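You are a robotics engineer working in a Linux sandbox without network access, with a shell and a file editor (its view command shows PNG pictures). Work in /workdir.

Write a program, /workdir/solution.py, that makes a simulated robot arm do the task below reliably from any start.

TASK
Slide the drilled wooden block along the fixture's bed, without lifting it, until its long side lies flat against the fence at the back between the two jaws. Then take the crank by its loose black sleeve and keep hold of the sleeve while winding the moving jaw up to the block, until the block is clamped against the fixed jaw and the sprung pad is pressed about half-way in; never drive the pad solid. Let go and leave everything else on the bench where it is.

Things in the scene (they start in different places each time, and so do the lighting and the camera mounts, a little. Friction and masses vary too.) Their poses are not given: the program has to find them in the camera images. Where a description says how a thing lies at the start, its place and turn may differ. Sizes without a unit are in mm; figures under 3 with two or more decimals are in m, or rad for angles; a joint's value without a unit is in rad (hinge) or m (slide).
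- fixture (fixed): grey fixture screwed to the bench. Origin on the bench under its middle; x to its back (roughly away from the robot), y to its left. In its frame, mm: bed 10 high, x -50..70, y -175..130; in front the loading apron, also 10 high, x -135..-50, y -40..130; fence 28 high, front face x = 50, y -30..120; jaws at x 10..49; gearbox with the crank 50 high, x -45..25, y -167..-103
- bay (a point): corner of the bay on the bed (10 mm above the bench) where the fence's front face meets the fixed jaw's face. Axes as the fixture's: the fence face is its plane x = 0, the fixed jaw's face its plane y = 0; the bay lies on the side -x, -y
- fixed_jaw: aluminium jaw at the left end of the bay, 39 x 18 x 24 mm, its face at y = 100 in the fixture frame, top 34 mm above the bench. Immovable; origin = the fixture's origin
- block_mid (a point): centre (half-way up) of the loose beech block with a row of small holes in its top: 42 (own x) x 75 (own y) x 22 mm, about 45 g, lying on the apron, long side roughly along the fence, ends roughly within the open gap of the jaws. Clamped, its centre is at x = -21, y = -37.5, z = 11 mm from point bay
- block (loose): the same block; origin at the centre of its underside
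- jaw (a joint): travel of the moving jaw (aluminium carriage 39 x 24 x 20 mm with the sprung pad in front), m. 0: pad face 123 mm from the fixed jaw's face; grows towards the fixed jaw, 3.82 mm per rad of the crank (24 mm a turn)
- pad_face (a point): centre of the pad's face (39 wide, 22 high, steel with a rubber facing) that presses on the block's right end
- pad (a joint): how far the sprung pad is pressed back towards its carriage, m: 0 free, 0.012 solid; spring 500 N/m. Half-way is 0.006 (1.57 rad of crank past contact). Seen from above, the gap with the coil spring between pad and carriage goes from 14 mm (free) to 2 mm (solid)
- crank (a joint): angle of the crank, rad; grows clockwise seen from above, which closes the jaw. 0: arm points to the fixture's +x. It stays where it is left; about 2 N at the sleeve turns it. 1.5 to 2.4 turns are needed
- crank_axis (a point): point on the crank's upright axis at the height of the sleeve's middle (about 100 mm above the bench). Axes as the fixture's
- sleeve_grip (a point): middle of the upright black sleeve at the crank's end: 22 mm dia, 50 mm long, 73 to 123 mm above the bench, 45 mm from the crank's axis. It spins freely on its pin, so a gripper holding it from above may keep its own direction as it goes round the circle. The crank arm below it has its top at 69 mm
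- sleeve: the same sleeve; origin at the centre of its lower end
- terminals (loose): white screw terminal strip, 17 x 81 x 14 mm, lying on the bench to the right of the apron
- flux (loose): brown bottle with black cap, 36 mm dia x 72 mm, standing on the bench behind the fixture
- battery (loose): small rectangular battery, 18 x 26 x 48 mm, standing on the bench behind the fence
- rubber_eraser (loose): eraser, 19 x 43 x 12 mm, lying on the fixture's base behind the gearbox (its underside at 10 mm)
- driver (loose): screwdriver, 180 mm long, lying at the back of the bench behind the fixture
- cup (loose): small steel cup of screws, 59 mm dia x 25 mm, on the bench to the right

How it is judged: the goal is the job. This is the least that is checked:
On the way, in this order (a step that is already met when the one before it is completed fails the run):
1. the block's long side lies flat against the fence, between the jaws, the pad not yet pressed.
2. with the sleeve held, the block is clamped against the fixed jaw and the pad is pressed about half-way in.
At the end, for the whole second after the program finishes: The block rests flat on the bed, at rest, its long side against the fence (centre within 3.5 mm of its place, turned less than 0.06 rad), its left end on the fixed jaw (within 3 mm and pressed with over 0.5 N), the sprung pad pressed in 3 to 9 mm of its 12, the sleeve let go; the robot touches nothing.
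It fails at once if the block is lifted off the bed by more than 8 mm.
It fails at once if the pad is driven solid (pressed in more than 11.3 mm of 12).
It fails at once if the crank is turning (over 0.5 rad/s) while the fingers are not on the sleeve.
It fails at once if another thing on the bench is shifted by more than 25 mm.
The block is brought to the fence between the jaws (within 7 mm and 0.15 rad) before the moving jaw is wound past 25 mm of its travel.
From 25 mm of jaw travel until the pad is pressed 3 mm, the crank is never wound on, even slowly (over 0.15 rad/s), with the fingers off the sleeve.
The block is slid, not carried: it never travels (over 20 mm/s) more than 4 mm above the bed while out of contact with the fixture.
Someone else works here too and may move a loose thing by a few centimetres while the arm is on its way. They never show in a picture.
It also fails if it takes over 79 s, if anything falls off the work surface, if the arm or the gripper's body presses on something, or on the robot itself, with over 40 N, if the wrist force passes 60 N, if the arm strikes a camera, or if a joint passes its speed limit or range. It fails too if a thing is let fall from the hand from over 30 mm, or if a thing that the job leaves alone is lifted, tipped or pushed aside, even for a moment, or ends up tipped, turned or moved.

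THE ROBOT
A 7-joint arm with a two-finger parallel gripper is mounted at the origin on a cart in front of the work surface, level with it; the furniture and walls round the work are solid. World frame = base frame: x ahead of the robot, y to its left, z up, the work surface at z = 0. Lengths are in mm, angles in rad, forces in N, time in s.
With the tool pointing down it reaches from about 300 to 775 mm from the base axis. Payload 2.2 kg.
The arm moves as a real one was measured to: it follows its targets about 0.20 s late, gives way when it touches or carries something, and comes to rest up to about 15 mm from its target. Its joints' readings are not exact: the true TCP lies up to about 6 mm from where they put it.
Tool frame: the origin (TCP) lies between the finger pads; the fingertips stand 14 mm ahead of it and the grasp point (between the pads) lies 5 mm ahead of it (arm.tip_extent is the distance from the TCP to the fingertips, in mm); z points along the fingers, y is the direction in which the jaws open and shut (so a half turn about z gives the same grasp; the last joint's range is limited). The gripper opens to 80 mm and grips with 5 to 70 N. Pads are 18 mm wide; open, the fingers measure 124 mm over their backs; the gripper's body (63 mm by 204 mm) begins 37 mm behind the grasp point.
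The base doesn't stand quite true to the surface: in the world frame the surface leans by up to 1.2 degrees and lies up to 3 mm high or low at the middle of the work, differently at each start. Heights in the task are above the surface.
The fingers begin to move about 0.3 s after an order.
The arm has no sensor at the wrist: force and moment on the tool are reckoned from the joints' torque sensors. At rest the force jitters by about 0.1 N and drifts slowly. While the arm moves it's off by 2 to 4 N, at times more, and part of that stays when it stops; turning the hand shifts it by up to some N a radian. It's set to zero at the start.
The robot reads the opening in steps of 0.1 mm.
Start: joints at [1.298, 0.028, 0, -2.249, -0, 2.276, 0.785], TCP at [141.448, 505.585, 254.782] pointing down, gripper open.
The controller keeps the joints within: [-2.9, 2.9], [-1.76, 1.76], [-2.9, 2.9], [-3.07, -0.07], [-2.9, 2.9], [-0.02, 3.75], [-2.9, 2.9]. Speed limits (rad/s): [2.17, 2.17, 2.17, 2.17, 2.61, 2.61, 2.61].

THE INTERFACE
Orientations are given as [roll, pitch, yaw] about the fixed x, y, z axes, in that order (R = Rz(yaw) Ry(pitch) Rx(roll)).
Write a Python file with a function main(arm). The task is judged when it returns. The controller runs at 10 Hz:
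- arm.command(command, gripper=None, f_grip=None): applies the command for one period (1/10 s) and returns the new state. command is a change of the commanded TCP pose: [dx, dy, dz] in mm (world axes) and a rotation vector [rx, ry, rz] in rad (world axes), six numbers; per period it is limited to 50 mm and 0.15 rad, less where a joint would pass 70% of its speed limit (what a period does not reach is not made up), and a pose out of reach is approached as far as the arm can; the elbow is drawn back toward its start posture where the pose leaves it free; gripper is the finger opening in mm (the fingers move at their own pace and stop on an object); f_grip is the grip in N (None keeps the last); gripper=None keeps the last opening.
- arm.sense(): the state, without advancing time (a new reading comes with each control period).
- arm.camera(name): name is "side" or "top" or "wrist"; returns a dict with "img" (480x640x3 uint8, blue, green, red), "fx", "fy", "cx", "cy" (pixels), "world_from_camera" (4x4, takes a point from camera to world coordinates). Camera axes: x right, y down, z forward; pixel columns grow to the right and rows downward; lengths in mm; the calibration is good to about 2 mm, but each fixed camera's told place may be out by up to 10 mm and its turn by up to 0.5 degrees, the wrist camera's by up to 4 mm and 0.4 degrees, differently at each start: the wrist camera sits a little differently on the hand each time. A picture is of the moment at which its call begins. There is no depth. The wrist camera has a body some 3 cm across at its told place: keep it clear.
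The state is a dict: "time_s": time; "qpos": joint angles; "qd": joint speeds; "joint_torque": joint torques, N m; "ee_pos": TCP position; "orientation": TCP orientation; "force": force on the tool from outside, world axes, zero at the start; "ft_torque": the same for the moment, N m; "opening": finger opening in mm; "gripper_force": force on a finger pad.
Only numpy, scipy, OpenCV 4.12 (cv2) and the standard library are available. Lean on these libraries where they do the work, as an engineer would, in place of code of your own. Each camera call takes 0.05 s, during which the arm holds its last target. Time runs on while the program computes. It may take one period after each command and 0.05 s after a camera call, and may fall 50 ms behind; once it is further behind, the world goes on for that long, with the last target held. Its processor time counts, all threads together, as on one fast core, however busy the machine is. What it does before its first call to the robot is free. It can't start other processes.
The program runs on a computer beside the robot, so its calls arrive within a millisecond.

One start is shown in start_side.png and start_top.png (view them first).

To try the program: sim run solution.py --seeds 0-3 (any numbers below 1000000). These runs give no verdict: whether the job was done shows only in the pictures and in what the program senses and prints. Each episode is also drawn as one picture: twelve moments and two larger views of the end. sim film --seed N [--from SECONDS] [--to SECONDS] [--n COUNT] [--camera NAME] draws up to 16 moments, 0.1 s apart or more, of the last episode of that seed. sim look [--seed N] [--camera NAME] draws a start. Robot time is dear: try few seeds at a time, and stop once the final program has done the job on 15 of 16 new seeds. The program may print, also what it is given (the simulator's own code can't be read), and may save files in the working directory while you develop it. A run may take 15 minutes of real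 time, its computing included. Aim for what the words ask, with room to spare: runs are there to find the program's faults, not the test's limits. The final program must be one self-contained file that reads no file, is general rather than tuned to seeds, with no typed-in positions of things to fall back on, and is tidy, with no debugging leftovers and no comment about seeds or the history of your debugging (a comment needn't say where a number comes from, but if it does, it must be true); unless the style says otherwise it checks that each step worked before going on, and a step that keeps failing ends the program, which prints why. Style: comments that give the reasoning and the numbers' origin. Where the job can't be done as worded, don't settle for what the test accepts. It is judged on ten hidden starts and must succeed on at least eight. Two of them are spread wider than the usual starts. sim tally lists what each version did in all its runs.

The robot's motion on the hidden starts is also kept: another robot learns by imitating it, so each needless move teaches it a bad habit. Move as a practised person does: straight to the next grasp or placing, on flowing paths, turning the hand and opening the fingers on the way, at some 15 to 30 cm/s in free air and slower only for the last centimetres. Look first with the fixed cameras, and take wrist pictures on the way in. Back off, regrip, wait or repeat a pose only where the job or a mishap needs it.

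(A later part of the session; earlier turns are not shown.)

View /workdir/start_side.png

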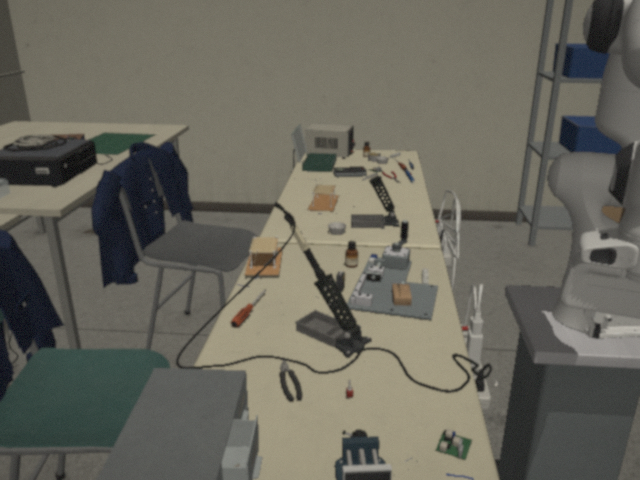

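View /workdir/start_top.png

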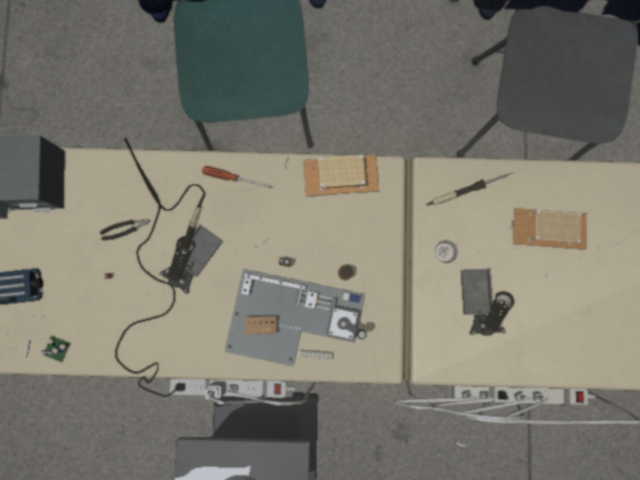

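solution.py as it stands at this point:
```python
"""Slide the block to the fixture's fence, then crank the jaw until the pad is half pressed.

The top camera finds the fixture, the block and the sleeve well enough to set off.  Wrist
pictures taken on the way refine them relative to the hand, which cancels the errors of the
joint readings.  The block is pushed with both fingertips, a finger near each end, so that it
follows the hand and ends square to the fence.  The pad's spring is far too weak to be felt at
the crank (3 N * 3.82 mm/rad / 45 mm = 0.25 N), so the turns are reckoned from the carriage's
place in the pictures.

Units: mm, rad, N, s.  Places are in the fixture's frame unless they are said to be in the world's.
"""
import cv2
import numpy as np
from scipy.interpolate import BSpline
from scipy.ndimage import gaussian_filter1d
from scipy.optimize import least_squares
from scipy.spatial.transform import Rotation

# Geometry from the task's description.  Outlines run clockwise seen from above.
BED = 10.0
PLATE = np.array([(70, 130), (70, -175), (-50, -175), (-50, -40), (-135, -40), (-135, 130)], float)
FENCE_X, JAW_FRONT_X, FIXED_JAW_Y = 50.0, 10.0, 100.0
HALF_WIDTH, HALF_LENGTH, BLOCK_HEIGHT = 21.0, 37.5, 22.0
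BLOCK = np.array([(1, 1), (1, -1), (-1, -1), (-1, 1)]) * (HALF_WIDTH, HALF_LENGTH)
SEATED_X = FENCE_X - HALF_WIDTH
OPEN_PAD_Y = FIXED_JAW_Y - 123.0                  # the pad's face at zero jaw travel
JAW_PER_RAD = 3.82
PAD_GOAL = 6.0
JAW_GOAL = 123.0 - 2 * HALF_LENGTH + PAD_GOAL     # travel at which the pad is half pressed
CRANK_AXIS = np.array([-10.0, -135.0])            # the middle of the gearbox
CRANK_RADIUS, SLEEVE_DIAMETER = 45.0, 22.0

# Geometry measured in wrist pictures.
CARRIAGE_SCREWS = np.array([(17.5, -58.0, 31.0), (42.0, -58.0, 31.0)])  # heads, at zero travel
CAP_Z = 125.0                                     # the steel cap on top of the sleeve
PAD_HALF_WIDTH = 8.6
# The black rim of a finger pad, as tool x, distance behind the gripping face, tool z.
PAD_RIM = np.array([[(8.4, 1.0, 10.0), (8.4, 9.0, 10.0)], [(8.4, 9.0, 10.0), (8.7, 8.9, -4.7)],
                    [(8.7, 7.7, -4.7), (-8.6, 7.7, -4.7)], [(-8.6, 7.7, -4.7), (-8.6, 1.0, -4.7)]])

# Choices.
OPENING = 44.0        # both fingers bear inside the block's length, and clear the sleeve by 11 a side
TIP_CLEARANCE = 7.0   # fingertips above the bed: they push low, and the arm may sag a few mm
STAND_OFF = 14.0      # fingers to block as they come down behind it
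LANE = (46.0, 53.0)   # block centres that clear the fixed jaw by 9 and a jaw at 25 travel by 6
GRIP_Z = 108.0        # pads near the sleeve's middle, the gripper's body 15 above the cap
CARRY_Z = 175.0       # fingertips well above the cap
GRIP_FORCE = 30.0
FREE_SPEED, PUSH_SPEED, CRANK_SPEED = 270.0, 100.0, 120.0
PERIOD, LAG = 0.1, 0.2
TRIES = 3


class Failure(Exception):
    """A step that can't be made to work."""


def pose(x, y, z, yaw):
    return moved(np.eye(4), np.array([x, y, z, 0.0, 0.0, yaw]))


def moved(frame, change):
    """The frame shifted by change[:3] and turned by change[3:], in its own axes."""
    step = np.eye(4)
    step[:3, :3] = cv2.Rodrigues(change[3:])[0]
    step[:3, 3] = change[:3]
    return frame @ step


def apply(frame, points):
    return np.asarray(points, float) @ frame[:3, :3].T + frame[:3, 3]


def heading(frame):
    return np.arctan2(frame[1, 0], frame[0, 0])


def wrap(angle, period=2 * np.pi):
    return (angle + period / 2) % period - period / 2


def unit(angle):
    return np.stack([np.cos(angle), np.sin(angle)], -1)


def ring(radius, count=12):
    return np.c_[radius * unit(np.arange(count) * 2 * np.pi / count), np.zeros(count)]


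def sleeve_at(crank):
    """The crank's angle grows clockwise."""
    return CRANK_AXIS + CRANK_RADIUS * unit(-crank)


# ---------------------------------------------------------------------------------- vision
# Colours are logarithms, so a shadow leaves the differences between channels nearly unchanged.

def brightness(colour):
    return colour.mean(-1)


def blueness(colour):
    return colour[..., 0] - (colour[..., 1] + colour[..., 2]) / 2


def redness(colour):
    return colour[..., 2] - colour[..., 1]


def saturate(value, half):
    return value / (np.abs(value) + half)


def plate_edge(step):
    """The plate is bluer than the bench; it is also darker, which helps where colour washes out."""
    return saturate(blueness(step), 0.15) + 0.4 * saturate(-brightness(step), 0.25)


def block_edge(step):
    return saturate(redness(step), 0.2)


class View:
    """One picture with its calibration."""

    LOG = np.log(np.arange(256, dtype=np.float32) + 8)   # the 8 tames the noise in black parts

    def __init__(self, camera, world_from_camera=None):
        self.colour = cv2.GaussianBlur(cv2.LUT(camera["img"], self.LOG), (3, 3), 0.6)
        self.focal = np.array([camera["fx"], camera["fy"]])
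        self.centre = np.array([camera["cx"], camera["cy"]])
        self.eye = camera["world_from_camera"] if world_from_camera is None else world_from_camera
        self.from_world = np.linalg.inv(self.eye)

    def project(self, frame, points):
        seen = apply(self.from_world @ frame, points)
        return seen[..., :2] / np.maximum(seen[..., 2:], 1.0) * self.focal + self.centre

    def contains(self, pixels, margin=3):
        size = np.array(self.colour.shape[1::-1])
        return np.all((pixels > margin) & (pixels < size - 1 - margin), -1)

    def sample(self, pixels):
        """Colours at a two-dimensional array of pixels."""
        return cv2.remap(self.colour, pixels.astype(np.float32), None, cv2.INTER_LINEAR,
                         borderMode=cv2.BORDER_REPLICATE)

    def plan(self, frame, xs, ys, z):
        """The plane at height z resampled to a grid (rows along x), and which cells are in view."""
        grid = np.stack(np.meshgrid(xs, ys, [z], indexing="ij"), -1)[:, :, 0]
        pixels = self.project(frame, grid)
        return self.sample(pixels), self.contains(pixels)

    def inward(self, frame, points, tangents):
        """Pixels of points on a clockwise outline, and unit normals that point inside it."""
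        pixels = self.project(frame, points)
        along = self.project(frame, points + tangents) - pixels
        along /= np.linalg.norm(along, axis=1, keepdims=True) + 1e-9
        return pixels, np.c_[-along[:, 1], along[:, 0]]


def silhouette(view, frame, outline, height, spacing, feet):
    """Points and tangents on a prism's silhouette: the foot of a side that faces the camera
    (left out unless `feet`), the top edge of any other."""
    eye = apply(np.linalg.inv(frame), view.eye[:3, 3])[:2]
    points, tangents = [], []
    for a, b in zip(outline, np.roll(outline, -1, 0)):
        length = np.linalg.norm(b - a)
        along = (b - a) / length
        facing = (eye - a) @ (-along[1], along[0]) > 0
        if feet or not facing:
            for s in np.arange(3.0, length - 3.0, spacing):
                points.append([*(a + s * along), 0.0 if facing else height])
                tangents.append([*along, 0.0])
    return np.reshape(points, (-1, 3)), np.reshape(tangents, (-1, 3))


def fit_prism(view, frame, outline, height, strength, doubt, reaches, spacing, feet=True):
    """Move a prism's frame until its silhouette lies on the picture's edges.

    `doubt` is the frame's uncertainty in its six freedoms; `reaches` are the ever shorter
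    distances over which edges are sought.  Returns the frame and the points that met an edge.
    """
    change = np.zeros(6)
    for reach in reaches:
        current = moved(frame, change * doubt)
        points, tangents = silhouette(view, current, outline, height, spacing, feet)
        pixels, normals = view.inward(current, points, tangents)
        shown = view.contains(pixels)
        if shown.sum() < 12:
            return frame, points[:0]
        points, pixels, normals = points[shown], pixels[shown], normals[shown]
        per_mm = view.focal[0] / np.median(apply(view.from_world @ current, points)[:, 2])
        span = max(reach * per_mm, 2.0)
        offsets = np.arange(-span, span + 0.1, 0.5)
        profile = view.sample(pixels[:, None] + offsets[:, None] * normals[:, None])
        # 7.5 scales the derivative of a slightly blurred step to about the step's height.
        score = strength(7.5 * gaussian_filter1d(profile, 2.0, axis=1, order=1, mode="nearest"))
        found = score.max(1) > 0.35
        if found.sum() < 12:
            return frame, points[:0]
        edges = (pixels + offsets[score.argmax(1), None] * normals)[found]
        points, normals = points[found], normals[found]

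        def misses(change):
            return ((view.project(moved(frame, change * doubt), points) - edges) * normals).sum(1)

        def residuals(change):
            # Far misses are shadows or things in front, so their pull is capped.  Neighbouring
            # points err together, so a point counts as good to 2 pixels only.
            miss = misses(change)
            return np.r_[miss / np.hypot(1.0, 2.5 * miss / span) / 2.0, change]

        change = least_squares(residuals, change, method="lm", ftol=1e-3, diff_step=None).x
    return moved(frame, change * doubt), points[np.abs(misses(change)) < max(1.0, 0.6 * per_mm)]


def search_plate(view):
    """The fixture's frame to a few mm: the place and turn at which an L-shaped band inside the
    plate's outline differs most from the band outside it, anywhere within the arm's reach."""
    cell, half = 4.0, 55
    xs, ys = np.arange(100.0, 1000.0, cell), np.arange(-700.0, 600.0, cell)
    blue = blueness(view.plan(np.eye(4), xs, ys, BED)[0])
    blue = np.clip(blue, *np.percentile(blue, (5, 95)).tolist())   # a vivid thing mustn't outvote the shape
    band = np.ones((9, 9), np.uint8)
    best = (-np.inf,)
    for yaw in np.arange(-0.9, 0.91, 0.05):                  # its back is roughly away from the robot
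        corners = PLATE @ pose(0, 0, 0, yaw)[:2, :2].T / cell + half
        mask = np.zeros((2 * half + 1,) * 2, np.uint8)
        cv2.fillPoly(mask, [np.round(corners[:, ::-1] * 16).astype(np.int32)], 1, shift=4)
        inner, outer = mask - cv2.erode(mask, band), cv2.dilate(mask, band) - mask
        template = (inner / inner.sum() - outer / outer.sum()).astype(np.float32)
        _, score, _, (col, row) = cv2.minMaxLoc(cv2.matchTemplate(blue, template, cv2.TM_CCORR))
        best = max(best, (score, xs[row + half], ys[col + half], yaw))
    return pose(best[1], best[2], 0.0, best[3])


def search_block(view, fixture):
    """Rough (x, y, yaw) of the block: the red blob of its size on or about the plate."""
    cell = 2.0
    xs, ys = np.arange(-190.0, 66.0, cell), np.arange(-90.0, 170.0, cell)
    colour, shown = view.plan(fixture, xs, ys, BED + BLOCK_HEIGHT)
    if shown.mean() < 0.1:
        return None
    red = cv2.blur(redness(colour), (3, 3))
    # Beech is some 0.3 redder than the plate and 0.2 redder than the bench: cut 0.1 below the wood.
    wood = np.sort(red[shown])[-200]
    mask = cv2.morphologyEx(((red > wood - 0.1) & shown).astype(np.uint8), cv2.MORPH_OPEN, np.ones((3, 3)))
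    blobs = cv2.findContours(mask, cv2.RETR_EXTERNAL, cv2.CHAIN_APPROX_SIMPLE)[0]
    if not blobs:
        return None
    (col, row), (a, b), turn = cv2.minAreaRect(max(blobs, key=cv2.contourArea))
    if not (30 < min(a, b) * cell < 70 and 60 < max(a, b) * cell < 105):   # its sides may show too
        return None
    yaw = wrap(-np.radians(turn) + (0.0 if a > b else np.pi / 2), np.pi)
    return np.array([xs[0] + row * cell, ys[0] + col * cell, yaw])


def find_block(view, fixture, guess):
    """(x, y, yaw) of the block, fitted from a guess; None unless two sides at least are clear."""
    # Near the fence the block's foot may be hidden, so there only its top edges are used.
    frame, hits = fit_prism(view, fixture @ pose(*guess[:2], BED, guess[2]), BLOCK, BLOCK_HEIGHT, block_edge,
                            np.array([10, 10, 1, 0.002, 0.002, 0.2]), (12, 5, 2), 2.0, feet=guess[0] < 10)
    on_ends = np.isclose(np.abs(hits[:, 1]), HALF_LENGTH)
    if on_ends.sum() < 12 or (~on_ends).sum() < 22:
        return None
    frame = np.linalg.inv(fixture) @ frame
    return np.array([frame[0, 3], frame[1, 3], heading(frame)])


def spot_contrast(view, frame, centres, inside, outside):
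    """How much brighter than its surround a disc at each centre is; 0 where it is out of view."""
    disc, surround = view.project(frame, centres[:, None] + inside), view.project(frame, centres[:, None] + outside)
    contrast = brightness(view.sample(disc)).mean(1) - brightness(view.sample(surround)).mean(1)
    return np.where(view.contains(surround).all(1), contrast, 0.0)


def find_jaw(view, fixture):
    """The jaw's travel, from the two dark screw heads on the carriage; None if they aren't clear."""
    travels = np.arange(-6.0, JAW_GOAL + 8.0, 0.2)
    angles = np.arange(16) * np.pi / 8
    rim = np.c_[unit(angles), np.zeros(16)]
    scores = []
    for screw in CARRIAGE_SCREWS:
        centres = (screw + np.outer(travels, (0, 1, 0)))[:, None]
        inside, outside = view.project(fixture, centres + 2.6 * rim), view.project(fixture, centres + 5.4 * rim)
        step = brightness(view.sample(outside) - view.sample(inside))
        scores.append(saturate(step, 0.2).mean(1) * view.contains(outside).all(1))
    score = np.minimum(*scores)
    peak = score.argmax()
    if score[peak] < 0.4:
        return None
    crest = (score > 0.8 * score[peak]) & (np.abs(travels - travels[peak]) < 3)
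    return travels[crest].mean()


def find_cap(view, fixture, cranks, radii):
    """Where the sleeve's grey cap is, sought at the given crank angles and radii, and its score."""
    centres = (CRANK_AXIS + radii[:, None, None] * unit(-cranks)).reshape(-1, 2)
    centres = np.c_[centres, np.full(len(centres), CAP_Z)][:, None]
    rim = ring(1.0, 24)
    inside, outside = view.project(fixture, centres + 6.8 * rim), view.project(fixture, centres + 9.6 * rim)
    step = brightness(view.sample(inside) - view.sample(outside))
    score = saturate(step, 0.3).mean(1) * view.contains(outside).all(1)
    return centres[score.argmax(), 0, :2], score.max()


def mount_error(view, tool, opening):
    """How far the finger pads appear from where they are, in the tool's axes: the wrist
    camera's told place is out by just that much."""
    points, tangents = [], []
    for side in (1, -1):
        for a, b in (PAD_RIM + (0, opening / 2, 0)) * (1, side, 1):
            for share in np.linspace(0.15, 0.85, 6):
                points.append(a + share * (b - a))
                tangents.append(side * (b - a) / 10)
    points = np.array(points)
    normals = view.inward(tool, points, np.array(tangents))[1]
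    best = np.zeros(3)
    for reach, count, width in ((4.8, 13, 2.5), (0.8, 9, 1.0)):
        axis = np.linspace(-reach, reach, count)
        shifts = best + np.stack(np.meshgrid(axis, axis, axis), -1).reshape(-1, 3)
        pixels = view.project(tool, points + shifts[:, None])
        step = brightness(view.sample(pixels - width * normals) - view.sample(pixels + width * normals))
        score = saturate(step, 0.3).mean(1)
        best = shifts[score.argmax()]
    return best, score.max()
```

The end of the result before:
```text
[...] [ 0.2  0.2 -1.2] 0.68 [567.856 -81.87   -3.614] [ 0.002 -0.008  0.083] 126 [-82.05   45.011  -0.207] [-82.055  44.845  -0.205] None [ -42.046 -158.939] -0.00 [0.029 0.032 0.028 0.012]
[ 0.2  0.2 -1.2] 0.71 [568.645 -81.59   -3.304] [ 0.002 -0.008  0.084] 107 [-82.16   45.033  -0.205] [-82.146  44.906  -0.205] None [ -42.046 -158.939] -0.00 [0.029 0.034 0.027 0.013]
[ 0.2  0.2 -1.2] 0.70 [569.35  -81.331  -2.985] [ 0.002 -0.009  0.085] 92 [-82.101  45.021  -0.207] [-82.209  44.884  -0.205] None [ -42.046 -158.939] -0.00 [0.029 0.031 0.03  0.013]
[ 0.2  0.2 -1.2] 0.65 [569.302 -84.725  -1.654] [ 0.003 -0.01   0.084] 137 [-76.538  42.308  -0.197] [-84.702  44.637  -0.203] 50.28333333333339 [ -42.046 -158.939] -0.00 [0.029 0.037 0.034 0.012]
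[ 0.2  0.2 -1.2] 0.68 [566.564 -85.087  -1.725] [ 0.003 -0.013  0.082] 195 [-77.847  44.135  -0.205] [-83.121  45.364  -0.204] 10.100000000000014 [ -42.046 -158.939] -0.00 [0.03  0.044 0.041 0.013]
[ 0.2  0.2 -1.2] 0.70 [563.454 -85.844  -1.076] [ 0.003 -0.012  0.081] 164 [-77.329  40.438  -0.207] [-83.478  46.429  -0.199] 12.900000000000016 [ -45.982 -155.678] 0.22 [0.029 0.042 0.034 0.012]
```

```bash
cd /workdir; cat > t2.py <<'E'
from solution import *
import pickle,glob,time
np.set_printoptions(precision=3, suppress=True,linewidth=170)
from scipy.ndimage import map_coordinates
# radial distortion test: plate edges, free pose per picture, shared k1
D=[]
FF=pickle.load(open('d/FF.pkl','rb'))
for f in sorted(glob.glob('d/p1_*')):
    d=pickle.load(open(f,'rb'))
    for i in (2,4,5,7,8):
        v=View(d['pics'][i][0]);F=FF[f,7 if i>6 else 4]
        F,h=fit_prism(v,F,PLATE,BED,plate_edge,np.array([5,5,5,.02,.02,.02]),(8,3,1.5),2.)
        P,Tn=silhouette(v,F,PLATE,BED,2.,True);u,n=v.inward(F,P,Tn);k=np.arange(-4,4.1,.1)
        g=gaussian_filter1d(blueness(v.sample(u[:,None]+k[:,None]*n[:,None])),8,axis=1,order=1,mode='nearest');ok=(g.max(1)>.003)&v.contains(u,6)
        D.append((v,F,P[ok],n[ok],(u+k[g.argmax(1),None]*n)[ok]))
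for k1 in (-.03,-.02,-.01,0,.01,.02,.03):
    c=0;B=[]
    for v,F,P,n,e in D:
        def res(x):
            q=(v.project(moved(F,x[:6]*[1,1,1,.01,.01,.01]),P)-v.centre)/v.focal;q=q*(1+k1*(q**2).sum(1,keepdims=True))*v.focal+v.centre
            return np.r_[((q-e)*n).sum(1)+x[6],x[6]*3]
        r=least_squares(res,np.zeros(7)+1e-3,loss='cauchy',f_scale=.4);c+=r.cost;B.append(r.x[6])
    print(k1,c,np.mean(B))
O=[]
for f in sorted(glob.glob('d/p1_*'))[:4]:
    d=pickle.load(open(f,'rb'));R=[]
    for i in (7,8):
        v=View(d['pics'][i][0]);F,h=fit_prism(v,FF[f,7],PLATE,BED,plate_edge,np.array([5,5,5,.02,.02,.02]),(8,3,1.5),2.);print(F[:3,3],Rotation.from_matrix(F[:3,:3]).as_euler('xyz'),find_jaw(v,F))
        p=v.plan(F,np.arange(75,-5,-1/6),np.arange(10,-70,-1/6),31)[0];p=np.clip(np.exp(p)-8,0,255).astype(np.uint8)
        for y in range(0,-70,-10):cv2.line(p,((10-y)*6,0),((10-y)*6,480),(0,0,255))
        R.append(p)
    O.append(np.vstack(R))
cv2.imwrite('d/t.png',np.hstack(O))
E
OMP_NUM_THREADS=1 python3 t2.py
```

View /workdir/d/t.png

```text
-0.03 234.45375152000986 0.9213585574615015
-0.02 170.6590613023197 0.9586115076515798
-0.01 117.0149662199899 0.7351758666222117
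0 94.411355713566 0.5246228203828155
0.01 123.63988864522256 0.38469683054257764
0.02 173.71275247652986 0.21006347086534558
0.03 226.1884434102947 0.06331149451773452
[ 534.441 -132.732    0.615] [ 0.013 -0.002 -0.14 ] 10.500000000000016
[ 531.662 -132.65     0.179] [ 0.006  0.    -0.142] 12.100000000000016
[553.148 -76.561   1.845] [0.001 0.019 0.25 ] 9.400000000000015
[550.11  -78.114   2.232] [-0.001  0.023  0.249] 11.600000000000016
[550.84  -64.632   6.024] [ 0.013  0.003 -0.171] 1.4000000000000066
[547.591 -63.786   6.667] [ 0.007  0.005 -0.171] 3.3000000000000087
[566.687 -85.241  -0.278] [ 0.002 -0.016  0.082] 10.100000000000014
[563.561 -86.01    0.359] [ 0.002 -0.015  0.082] 12.700000000000017
```

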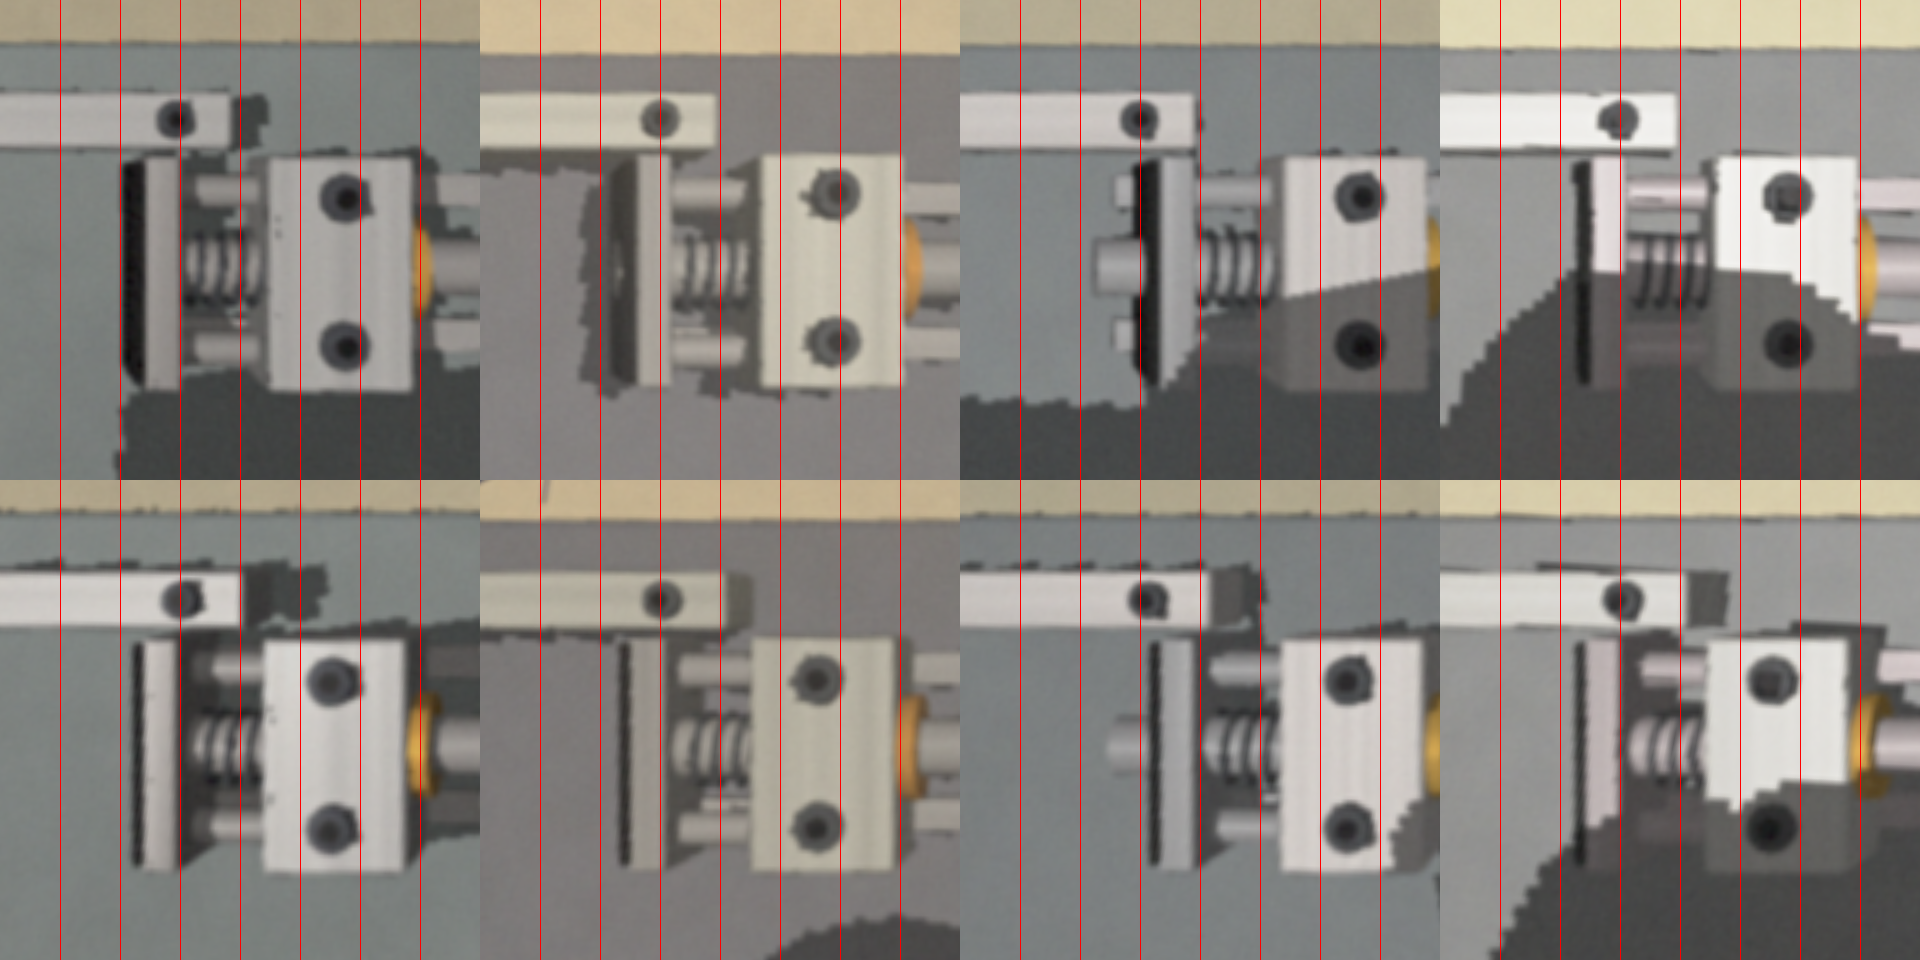

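```bash
cd /workdir; cat > t3.py <<'E'
from solution import *
import pickle,glob,time
np.set_printoptions(precision=3, suppress=True,linewidth=170)
FF=pickle.load(open('d/FF.pkl','rb'));O=[]
def crop(img,c,P,z=4,h=60):
    x0,y0=int(c[0]-h),int(c[1]-h*.75);p=cv2.getRectSubPix(img,(2*h,int(1.5*h)),(x0+h-.5,y0+h*.75-.5));p=(255*(p/255)**.7).astype(np.uint8);p=cv2.resize(p,None,fx=z,fy=z,interpolation=cv2.INTER_CUBIC)
    for u in (P-[x0,y0]+.5)*z-.5: cv2.circle(p,tuple(u.round().astype(int)),1,(0,0,255),-1)
    return p
for f in sorted(glob.glob('d/p1_*'))[:4]:
    d=pickle.load(open(f,'rb'));R=[]
    v=View(d['pics'][4][0]);F,h=fit_prism(v,FF[f,4],PLATE,BED,plate_edge,np.array([5,5,5,.02,.02,.02]),(8,3,1.5),2.);b=find_block(v,F,search_block(v,F))
    for i in (7,8):
        c=d['pics'][i][0];v=View(c);F,h=fit_prism(v,FF[f,7],PLATE,BED,plate_edge,np.array([5,5,5,.02,.02,.02]),(8,3,1.5),2.)
        B=F@pose(b[0],b[1],BED,b[2]);P,_=silhouette(v,B,BLOCK,22,3,True)
        R.append(crop(c['img'],v.project(B,[0,0,11]),v.project(B,P),3,80))
    cap,s=find_cap(v,F,np.arange(0,6.28,.01),np.array([45.]));print(cap,s)
    R.append(crop(c['img'],v.project(F,[*cap,110]),v.project(F,np.r_[ring(8,24)+[*cap,125],ring(11,24)+[*cap,123],ring(11,24)+[*cap,73]]),3,80))
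    O.append(np.vstack(R))
cv2.imwrite('d/t.png',np.hstack(O))
E
OMP_NUM_THREADS=1 python3 t3.py
```

View /workdir/d/t.png

```text
[  31.213 -116.931] 0.3003027
[  27.059 -109.473] 0.26558566
[ -44.946 -163.351] 0.3242176
[ -50.744 -115.898] 0.20572317
```

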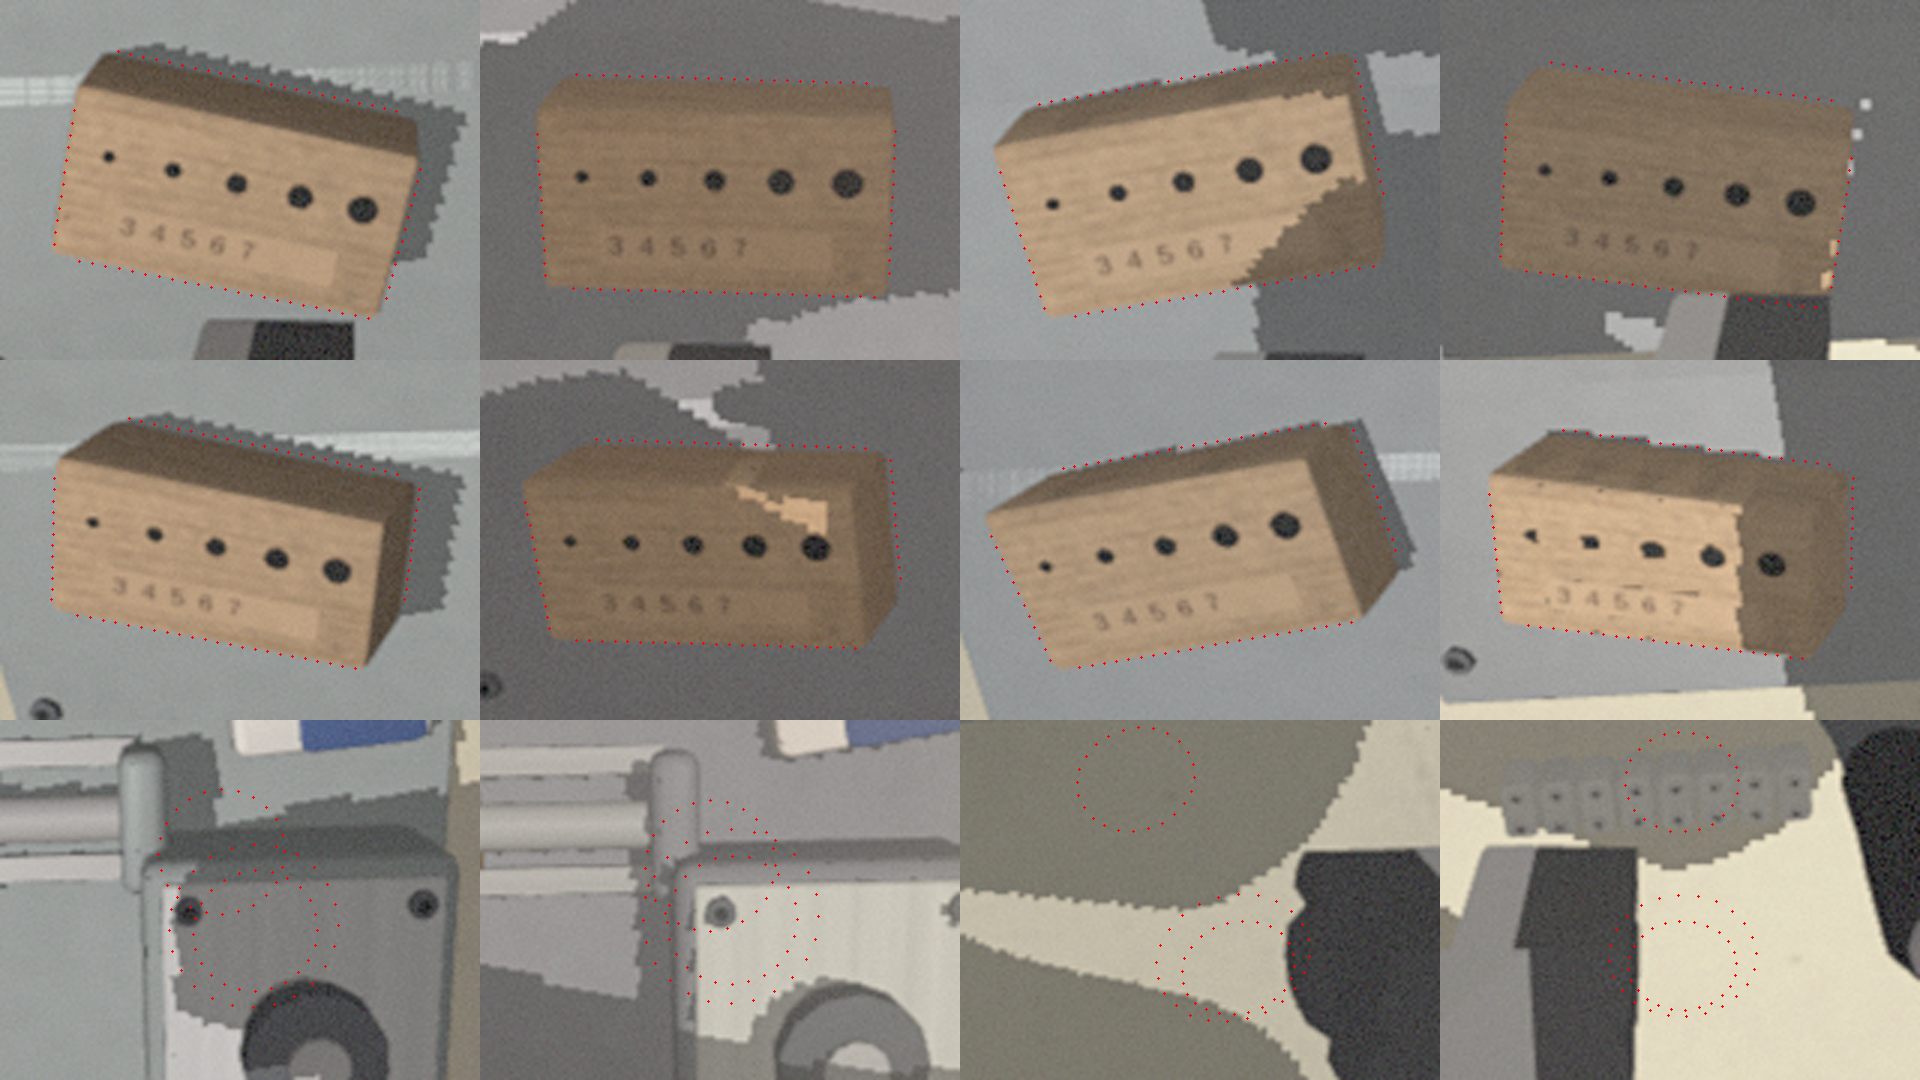

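```bash
cd /workdir; python3 - <<'E'
import re
s=open('solution.py').read()
a=s.index('def spot_contrast');b=s.index('def mount_error')
s=s[:a]+'''def crest(places, score, within):
    """The middle of the score's highest crest, which is steadier than its very top."""
    top = score.argmax()
    near = np.linalg.norm(places - places[top], axis=1) < within
    return places[near & (score >= score[top] - 0.12 * abs(score[top]))].mean(0), score[top]


def contrast(view, frame, places, dark, light):
    """For each place: how clearly the `dark` points about it are darker than their `light`
    partners, from -1 to 1.  Pairs out of view count as 0."""
    dark, light = view.project(frame, places[:, None] + dark), view.project(frame, places[:, None] + light)
    step = brightness(view.sample(light) - view.sample(dark))
    return (saturate(step, 0.25) * view.contains(light)).mean(1)


def find_jaw(view, fixture):
    """The jaw's travel, from the two dark screw heads (8 across) on the carriage, or None."""
    shifts = np.outer(np.arange(-6.0, JAW_GOAL + 8.0, 0.2), (0, 1, 0))
    rim = np.c_[unit(np.arange(16) * np.pi / 8), np.zeros(16)]
    scores = [contrast(view, fixture, shifts + screw, 2.6 * rim, 5.4 * rim) for screw in CARRIAGE_SCREWS]
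    shift, score = crest(shifts, np.minimum(*scores), 3.0)
    return shift[1] if score > 0.4 else None


def find_sleeve(view, fixture, cranks, radii):
    """(x, y) of the sleeve, sought at the given crank angles and radii, or None.

    Its black body is darker than what lies to either side of it, and than its steel cap.
    """
    places = (CRANK_AXIS + radii[:, None, None] * unit(-cranks)).reshape(-1, 2)
    sight = apply(np.linalg.inv(fixture), view.eye[:3, 3]) - (*places.mean(0), SLEEVE_TOP)
    bearing = np.arctan2(sight[1], sight[0])
    black, blur = SLEEVE_DIAMETER / 2 - 1.4, 2.4 + np.linalg.norm(sight) / view.focal[0]
    flanks = unit(bearing + np.repeat((-np.pi / 2, np.pi / 2), 8))
    heights = np.tile(np.linspace(SLEEVE_TOP - 40, SLEEVE_TOP - 2, 8), 2)
    rim = unit(bearing + np.linspace(-1.5, 1.5, 16))           # the cap hides the far half of the rim
    dark = np.r_[np.c_[black * flanks, heights], np.c_[black * rim, np.full(16, SLEEVE_TOP)]]
    light = np.r_[np.c_[(black + blur) * flanks, heights], np.c_[(black - blur) * rim, np.full(16, CAP_Z)]]
    place, score = crest(places, contrast(view, fixture, np.c_[places, np.zeros(len(places))], dark, light), 5.0)
    return place, score


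'''+s[b:]
s=s.replace("(17.5, -58.0, 31.0), (42.0, -58.0, 31.0)","(17.5, -57.0, 35.0), (42.0, -57.0, 35.0)").replace("CRANK_RADIUS, SLEEVE_DIAMETER = 45.0, 22.0","CRANK_RADIUS, SLEEVE_DIAMETER, SLEEVE_TOP = 45.0, 22.0, 123.0")
a=s.index('def ring');b=s.index('def sleeve_at');s=s[:a]+s[b:]
open('solution.py','w').write(s)
E
cat > t4.py <<'E'
from solution import *
import pickle,glob,time
np.set_printoptions(precision=2, suppress=True,linewidth=170)
FF=pickle.load(open('d/FF.pkl','rb'))
for f in sorted(glob.glob('d/p1_*'))[:4]:
    d=pickle.load(open(f,'rb'))
    for i in (7,8):
        c=d['pics'][i][0];v=View(c);F,h=fit_prism(v,FF[f,7],PLATE,BED,plate_edge,np.array([5,5,5,.02,.02,.02]),(8,3,1.5),2.)
    cap,s=find_sleeve(v,F,np.arange(0,6.28,.01),np.array([45.]));cr=-np.arctan2(*(cap-CRANK_AXIS)[::-1]);print(cap,s)
    cap,s=find_sleeve(v,F,cr+np.arange(-.2,.2,.01),np.arange(40,50,.5));print('  ',cap,s,np.linalg.norm(cap-CRANK_AXIS),(-np.arctan2(*(cap-CRANK_AXIS)[::-1])%6.283)*3.82,find_jaw(v,F))
c=dict(d['top']);O=[]
for f in sorted(glob.glob('d/top/*')):
    c['img']=cv2.imread(f);v=View(c);F=search_plate(v)
    F,h=fit_prism(v,F,PLATE,BED,plate_edge,np.array([5,5,20,.02,.02,.05]),(10,4),4.)
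    g=search_block(v,F);b=None if g is None else find_block(v,F,g);cr=np.arange(0,6.28,.02);cap,sc=find_sleeve(v,F,cr,np.array([45.]));an=-np.arctan2(*(cap-CRANK_AXIS)[::-1])%(2*np.pi)
    s2=find_sleeve(v,F,cr[abs(wrap(cr-an))>.5],np.array([45.]))[1]
    print(f,F[:3,3],'%.2f'%heading(F),len(h),g,b,'%.2f'%an,'%.2f %.2f'%(sc,s2))
    p=np.clip(np.exp(v.plan(F,np.arange(100,-150,-1.4),np.arange(150,-210,-1.4),10)[0])-8,0,255).astype(np.uint8)
    u=v.project(F,[*cap,124]);G=v.project(F,np.stack(np.meshgrid(np.arange(100,-150,-1.4),np.arange(150,-210,-1.4),[10],indexing='ij'),-1)[:,:,0]);i,j=np.unravel_index(np.linalg.norm(G-u,axis=2).argmin(),G.shape[:2]);cv2.circle(p,(int(j),int(i)),2,(0,0,255),-1)
    O.append(p)
cv2.imwrite('d/t.png',np.vstack([np.hstack(O[k:k+8]) for k in range(0,48,8)]))
E
ls d/top | wc -l; OMP_NUM_THREADS=1 python3 t4.py
```

View /workdir/d/t.png

```text
48
[ -51.15 -153.21] 0.8135933
   [ -51.61 -153.41] 0.81959045 45.49854404026512 10.40963433173004 10.200000000000014
[ -45.36 -162.82] 0.5174985
   [ -45.59 -162.87] 0.5343359 45.201139088708544 9.46338860747408 9.600000000000014
[  28.   -159.09] 0.5853786
   [  28.19 -160.27] 0.82546574 45.79171250179547 2.2332256768091603 1.2000000000000064
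[ -49.46 -156.64] 0.833953
   [ -50.46 -157.1 ] 0.83672637 46.098022695699875 10.091296346180497 10.400000000000015
d/top/look_41.png [ 560.4  -124.94  -15.38] -0.12 241 [-68.61  38.43   0.2 ] [-68.52  38.78   0.2 ] 3.44 0.52 0.22
d/top/look_42.png [509.44 -98.84 -12.11] -0.16 245 [-73.17  40.27  -0.23] [-73.56  40.89  -0.22] 3.11 0.51 0.31
d/top/look_43.png [ 457.36 -136.84   20.93] -0.20 239 [-78.71  56.24  -0.23] [-79.36  56.67  -0.23] 0.28 0.35 0.34
d/top/look_44.png [603.97 -29.14  11.26] -0.08 217 [-83.43  55.23  -0.29] [-83.03  56.67  -0.29] 2.91 0.37 0.22
d/top/look_45.png [ 498.22 -147.9    12.89] 0.20 248 [-63.53  47.88   0.14] [-63.17  48.14   0.13] 3.97 0.47 0.32
d/top/look_46.png [ 494.19 -163.67   15.28] -0.18 242 [-66.31  39.57  -0.09] [-66.33  39.6   -0.09] 0.24 0.48 0.22
d/top/look_47.png [ 582.09 -173.76  -10.8 ] -0.05 236 [-64.73  36.65   0.2 ] [-64.45  36.68   0.21] 2.73 0.62 0.41
d/top/look_48.png [ 568.29 -137.19   22.18] -0.03 244 [-78.71  43.79   0.06] [-78.8   44.     0.07] 2.32 0.52 0.21
d/top/look_49.png [ 461.37 -134.02  -12.51] -0.17 243 [-53.  48.   0.] [-52.75  48.47   0.04] 1.55 0.57 0.32
d/top/look_50.png [522.73  18.41 -16.58] -0.17 204 [-74.86  49.96   0.05] [-74.96  51.7    0.03] 0.69 0.30 0.29
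d/top/look_51.png [561.74 -68.2    9.13] 0.04 247 [-72.4  34.8   0.3] [-71.95  35.59   0.3 ] 1.13 0.58 0.32
d/top/look_52.png [521.67 -20.31  -9.33] -0.20 233 [-64.6   55.67  -0.23] [-64.58  56.87  -0.23] 3.62 0.36 0.26
d/top/look_53.png [ 529.34 -129.93  -14.86] 0.07 243 [-70.08  56.38   0.2 ] [-70.17  56.87   0.2 ] 0.44 0.49 0.27
d/top/look_54.png [482.6  -84.42  -9.61] -0.19 244 [-63.38  53.73  -0.17] [-63.74  54.29  -0.17] 2.49 0.58 0.24
d/top/look_55.png [ 496.49 -189.52    5.52] 0.01 243 [-67.35  47.59  -0.24] [-67.7   47.85  -0.24] 1.29 0.60 0.27
d/top/look_56.png [ 590.61 -157.37   -1.17] -0.06 231 [-84.16  39.56   0.17] [-84.01  39.42   0.17] 2.69 0.55 0.27
d/top/look_57.png [ 460.55 -125.44   -6.5 ] 0.11 248 [-57.5  47.5  -0.2] [-58.02  47.67  -0.2 ] 0.26 0.32 0.23
d/top/look_58.png [ 470.17 -138.09  -17.83] -0.09 241 [-54.65  52.11  -0.17] [-54.94  52.6   -0.17] 3.57 0.58 0.27
d/top/look_59.png [565.88  52.24  17.98] -0.17 214 [-83.18  40.32   0.27] [-83.37  42.12   0.27] 5.69 0.35 0.31
d/top/look_60.png [532.84 -47.22  -8.86] -0.09 236 [-81.38  35.9   -0.06] [-81.16  36.95  -0.06] 2.90 0.50 0.29
d/top/look_61.png [571.43 -98.06  -4.69] 0.04 242 [-59.53  52.88  -0.24] [-59.54  53.54  -0.23] 1.92 0.58 0.31
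d/top/look_62.png [ 551.38 -141.22   -1.9 ] 0.00 237 [-62.54  36.31  -0.2 ] [-62.44  36.34  -0.2 ] 1.30 0.64 0.33
d/top/look_63.png [ 499.19 -153.11   -0.55] -0.06 242 [-62.28  55.77   0.1 ] [-62.32  55.94   0.1 ] 0.17 0.60 0.22
d/top/look_64.png [561.62 -67.21  -6.12] -0.09 237 [-66.  43.   0.] [-65.95  43.98   0.02] 1.05 0.58 0.19
d/top/look_65.png [ 534.4  -157.89    2.2 ] 0.11 245 [-70.12  52.47   0.24] [-70.16  52.62   0.24] 2.46 0.49 0.22
d/top/look_66.png [539.09 -53.69   6.02] 0.21 243 [-82.29  35.18   0.24] [-82.03  35.82   0.25] 2.96 0.44 0.29
d/top/look_67.png [523.58 -50.57  -0.71] -0.03 224 [-62.27  46.39   0.22] [-62.47  47.49   0.22] 1.09 0.59 0.21
d/top/look_68.png [560.86 -45.62  -0.32] 0.09 221 [-74.62  44.55  -0.26] [-74.42  45.56  -0.27] 1.59 0.56 0.23
d/top/look_69.png [ 531.46 -202.13   17.29] 0.07 245 [-54.  38.   0.] [-54.    36.89  -0.  ] 0.43 0.53 0.21
d/top/look_70.png [546.41 -72.12  -5.52] -0.06 240 [-66.27  52.38  -0.17] [-66.02  53.36  -0.16] 0.94 0.49 0.24
d/top/look_71.png [ 480.01 -165.29   14.7 ] -0.21 244 [-62.14  55.61  -0.1 ] [-62.13  55.71  -0.1 ] 1.20 0.62 0.25
d/top/look_72.png [ 505.25 -148.72    4.65] 0.16 242 [-56.64  43.21   0.06] [-56.64  43.27   0.06] 3.20 0.52 0.18
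d/top/look_73.png [ 550.71 -174.26    7.8 ] 0.07 240 [-81.05  56.32   0.17] [-80.91  56.38   0.17] 1.24 0.57 0.20
d/top/look_74.png [ 521.23 -187.07   -4.98] 0.19 248 [-65.92  40.56  -0.14] [-65.97  40.66  -0.15] 0.24 0.49 0.27
d/top/look_75.png [ 499.45 -114.06    2.36] 0.24 248 [-79.17  53.93  -0.08] [-78.94  54.24  -0.1 ] 3.13 0.55 0.22
d/top/look_76.png [495.11 -71.51   6.89] 0.17 244 [-67.  52.   0.] [-67.44  52.78   0.05] 2.86 0.41 0.31
d/top/look_77.png [ 589.87 -206.93    9.25] 0.08 244 [-54.68  38.05   0.17] [-54.28  38.05   0.17] 2.53 0.61 0.30
d/top/look_78.png [ 601.   -117.05   15.96] -0.13 241 [-53.76  42.94   0.22] [-52.95  43.35   0.22] 1.71 0.57 0.23
d/top/look_79.png [ 544.59 -169.67  -13.06] 0.12 245 [-64.  54.   0.] [-62.98  53.71   0.02] 1.85 0.65 0.25
d/top/look_80.png [539.37 -95.18  -1.46] 0.04 246 [-63.4   36.06   0.3 ] [-63.14  36.59   0.3 ] 0.24 0.52 0.33
d/top/look_81.png [518.88 -93.27  -3.29] 0.21 245 [-78.  49.   0.] [-77.38  49.92   0.03] 2.37 0.53 0.36
d/top/look_82.png [589.75 -80.16   8.51] -0.13 240 [-59.38  39.35   0.13] [-59.02  39.99   0.13] 2.14 0.35 0.20
d/top/look_83.png [ 563.   -130.48   -1.31] -0.20 243 [-67.06  56.02  -0.3 ] [-66.7   56.41  -0.29] 1.27 0.60 0.29
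d/top/look_84.png [ 547.99 -122.37   -3.03] 0.19 241 [-81.96  50.65   0.12] [-82.02  50.87   0.11] 1.94 0.59 0.28
d/top/look_85.png [ 565.92 -157.36  -14.78] 0.05 242 [-82.19  45.15  -0.22] [-82.25  45.19  -0.22] 2.49 0.54 0.20
d/top/look_86.png [504.17   5.07  12.26] -0.09 231 [-68.72  50.62   0.27] [-69.12  52.16   0.28] 1.24 0.49 0.30
d/top/look_87.png [ 474.8  -105.52  -11.43] 0.14 248 [-67.2   40.4   -0.08] [-66.97  40.84  -0.08] 2.16 0.62 0.36
d/top/look_88.png [ 554.81 -186.72   -1.52] -0.06 244 [-71.69  39.71   0.13] [-71.67  39.64   0.13] 3.96 0.63 0.23
```

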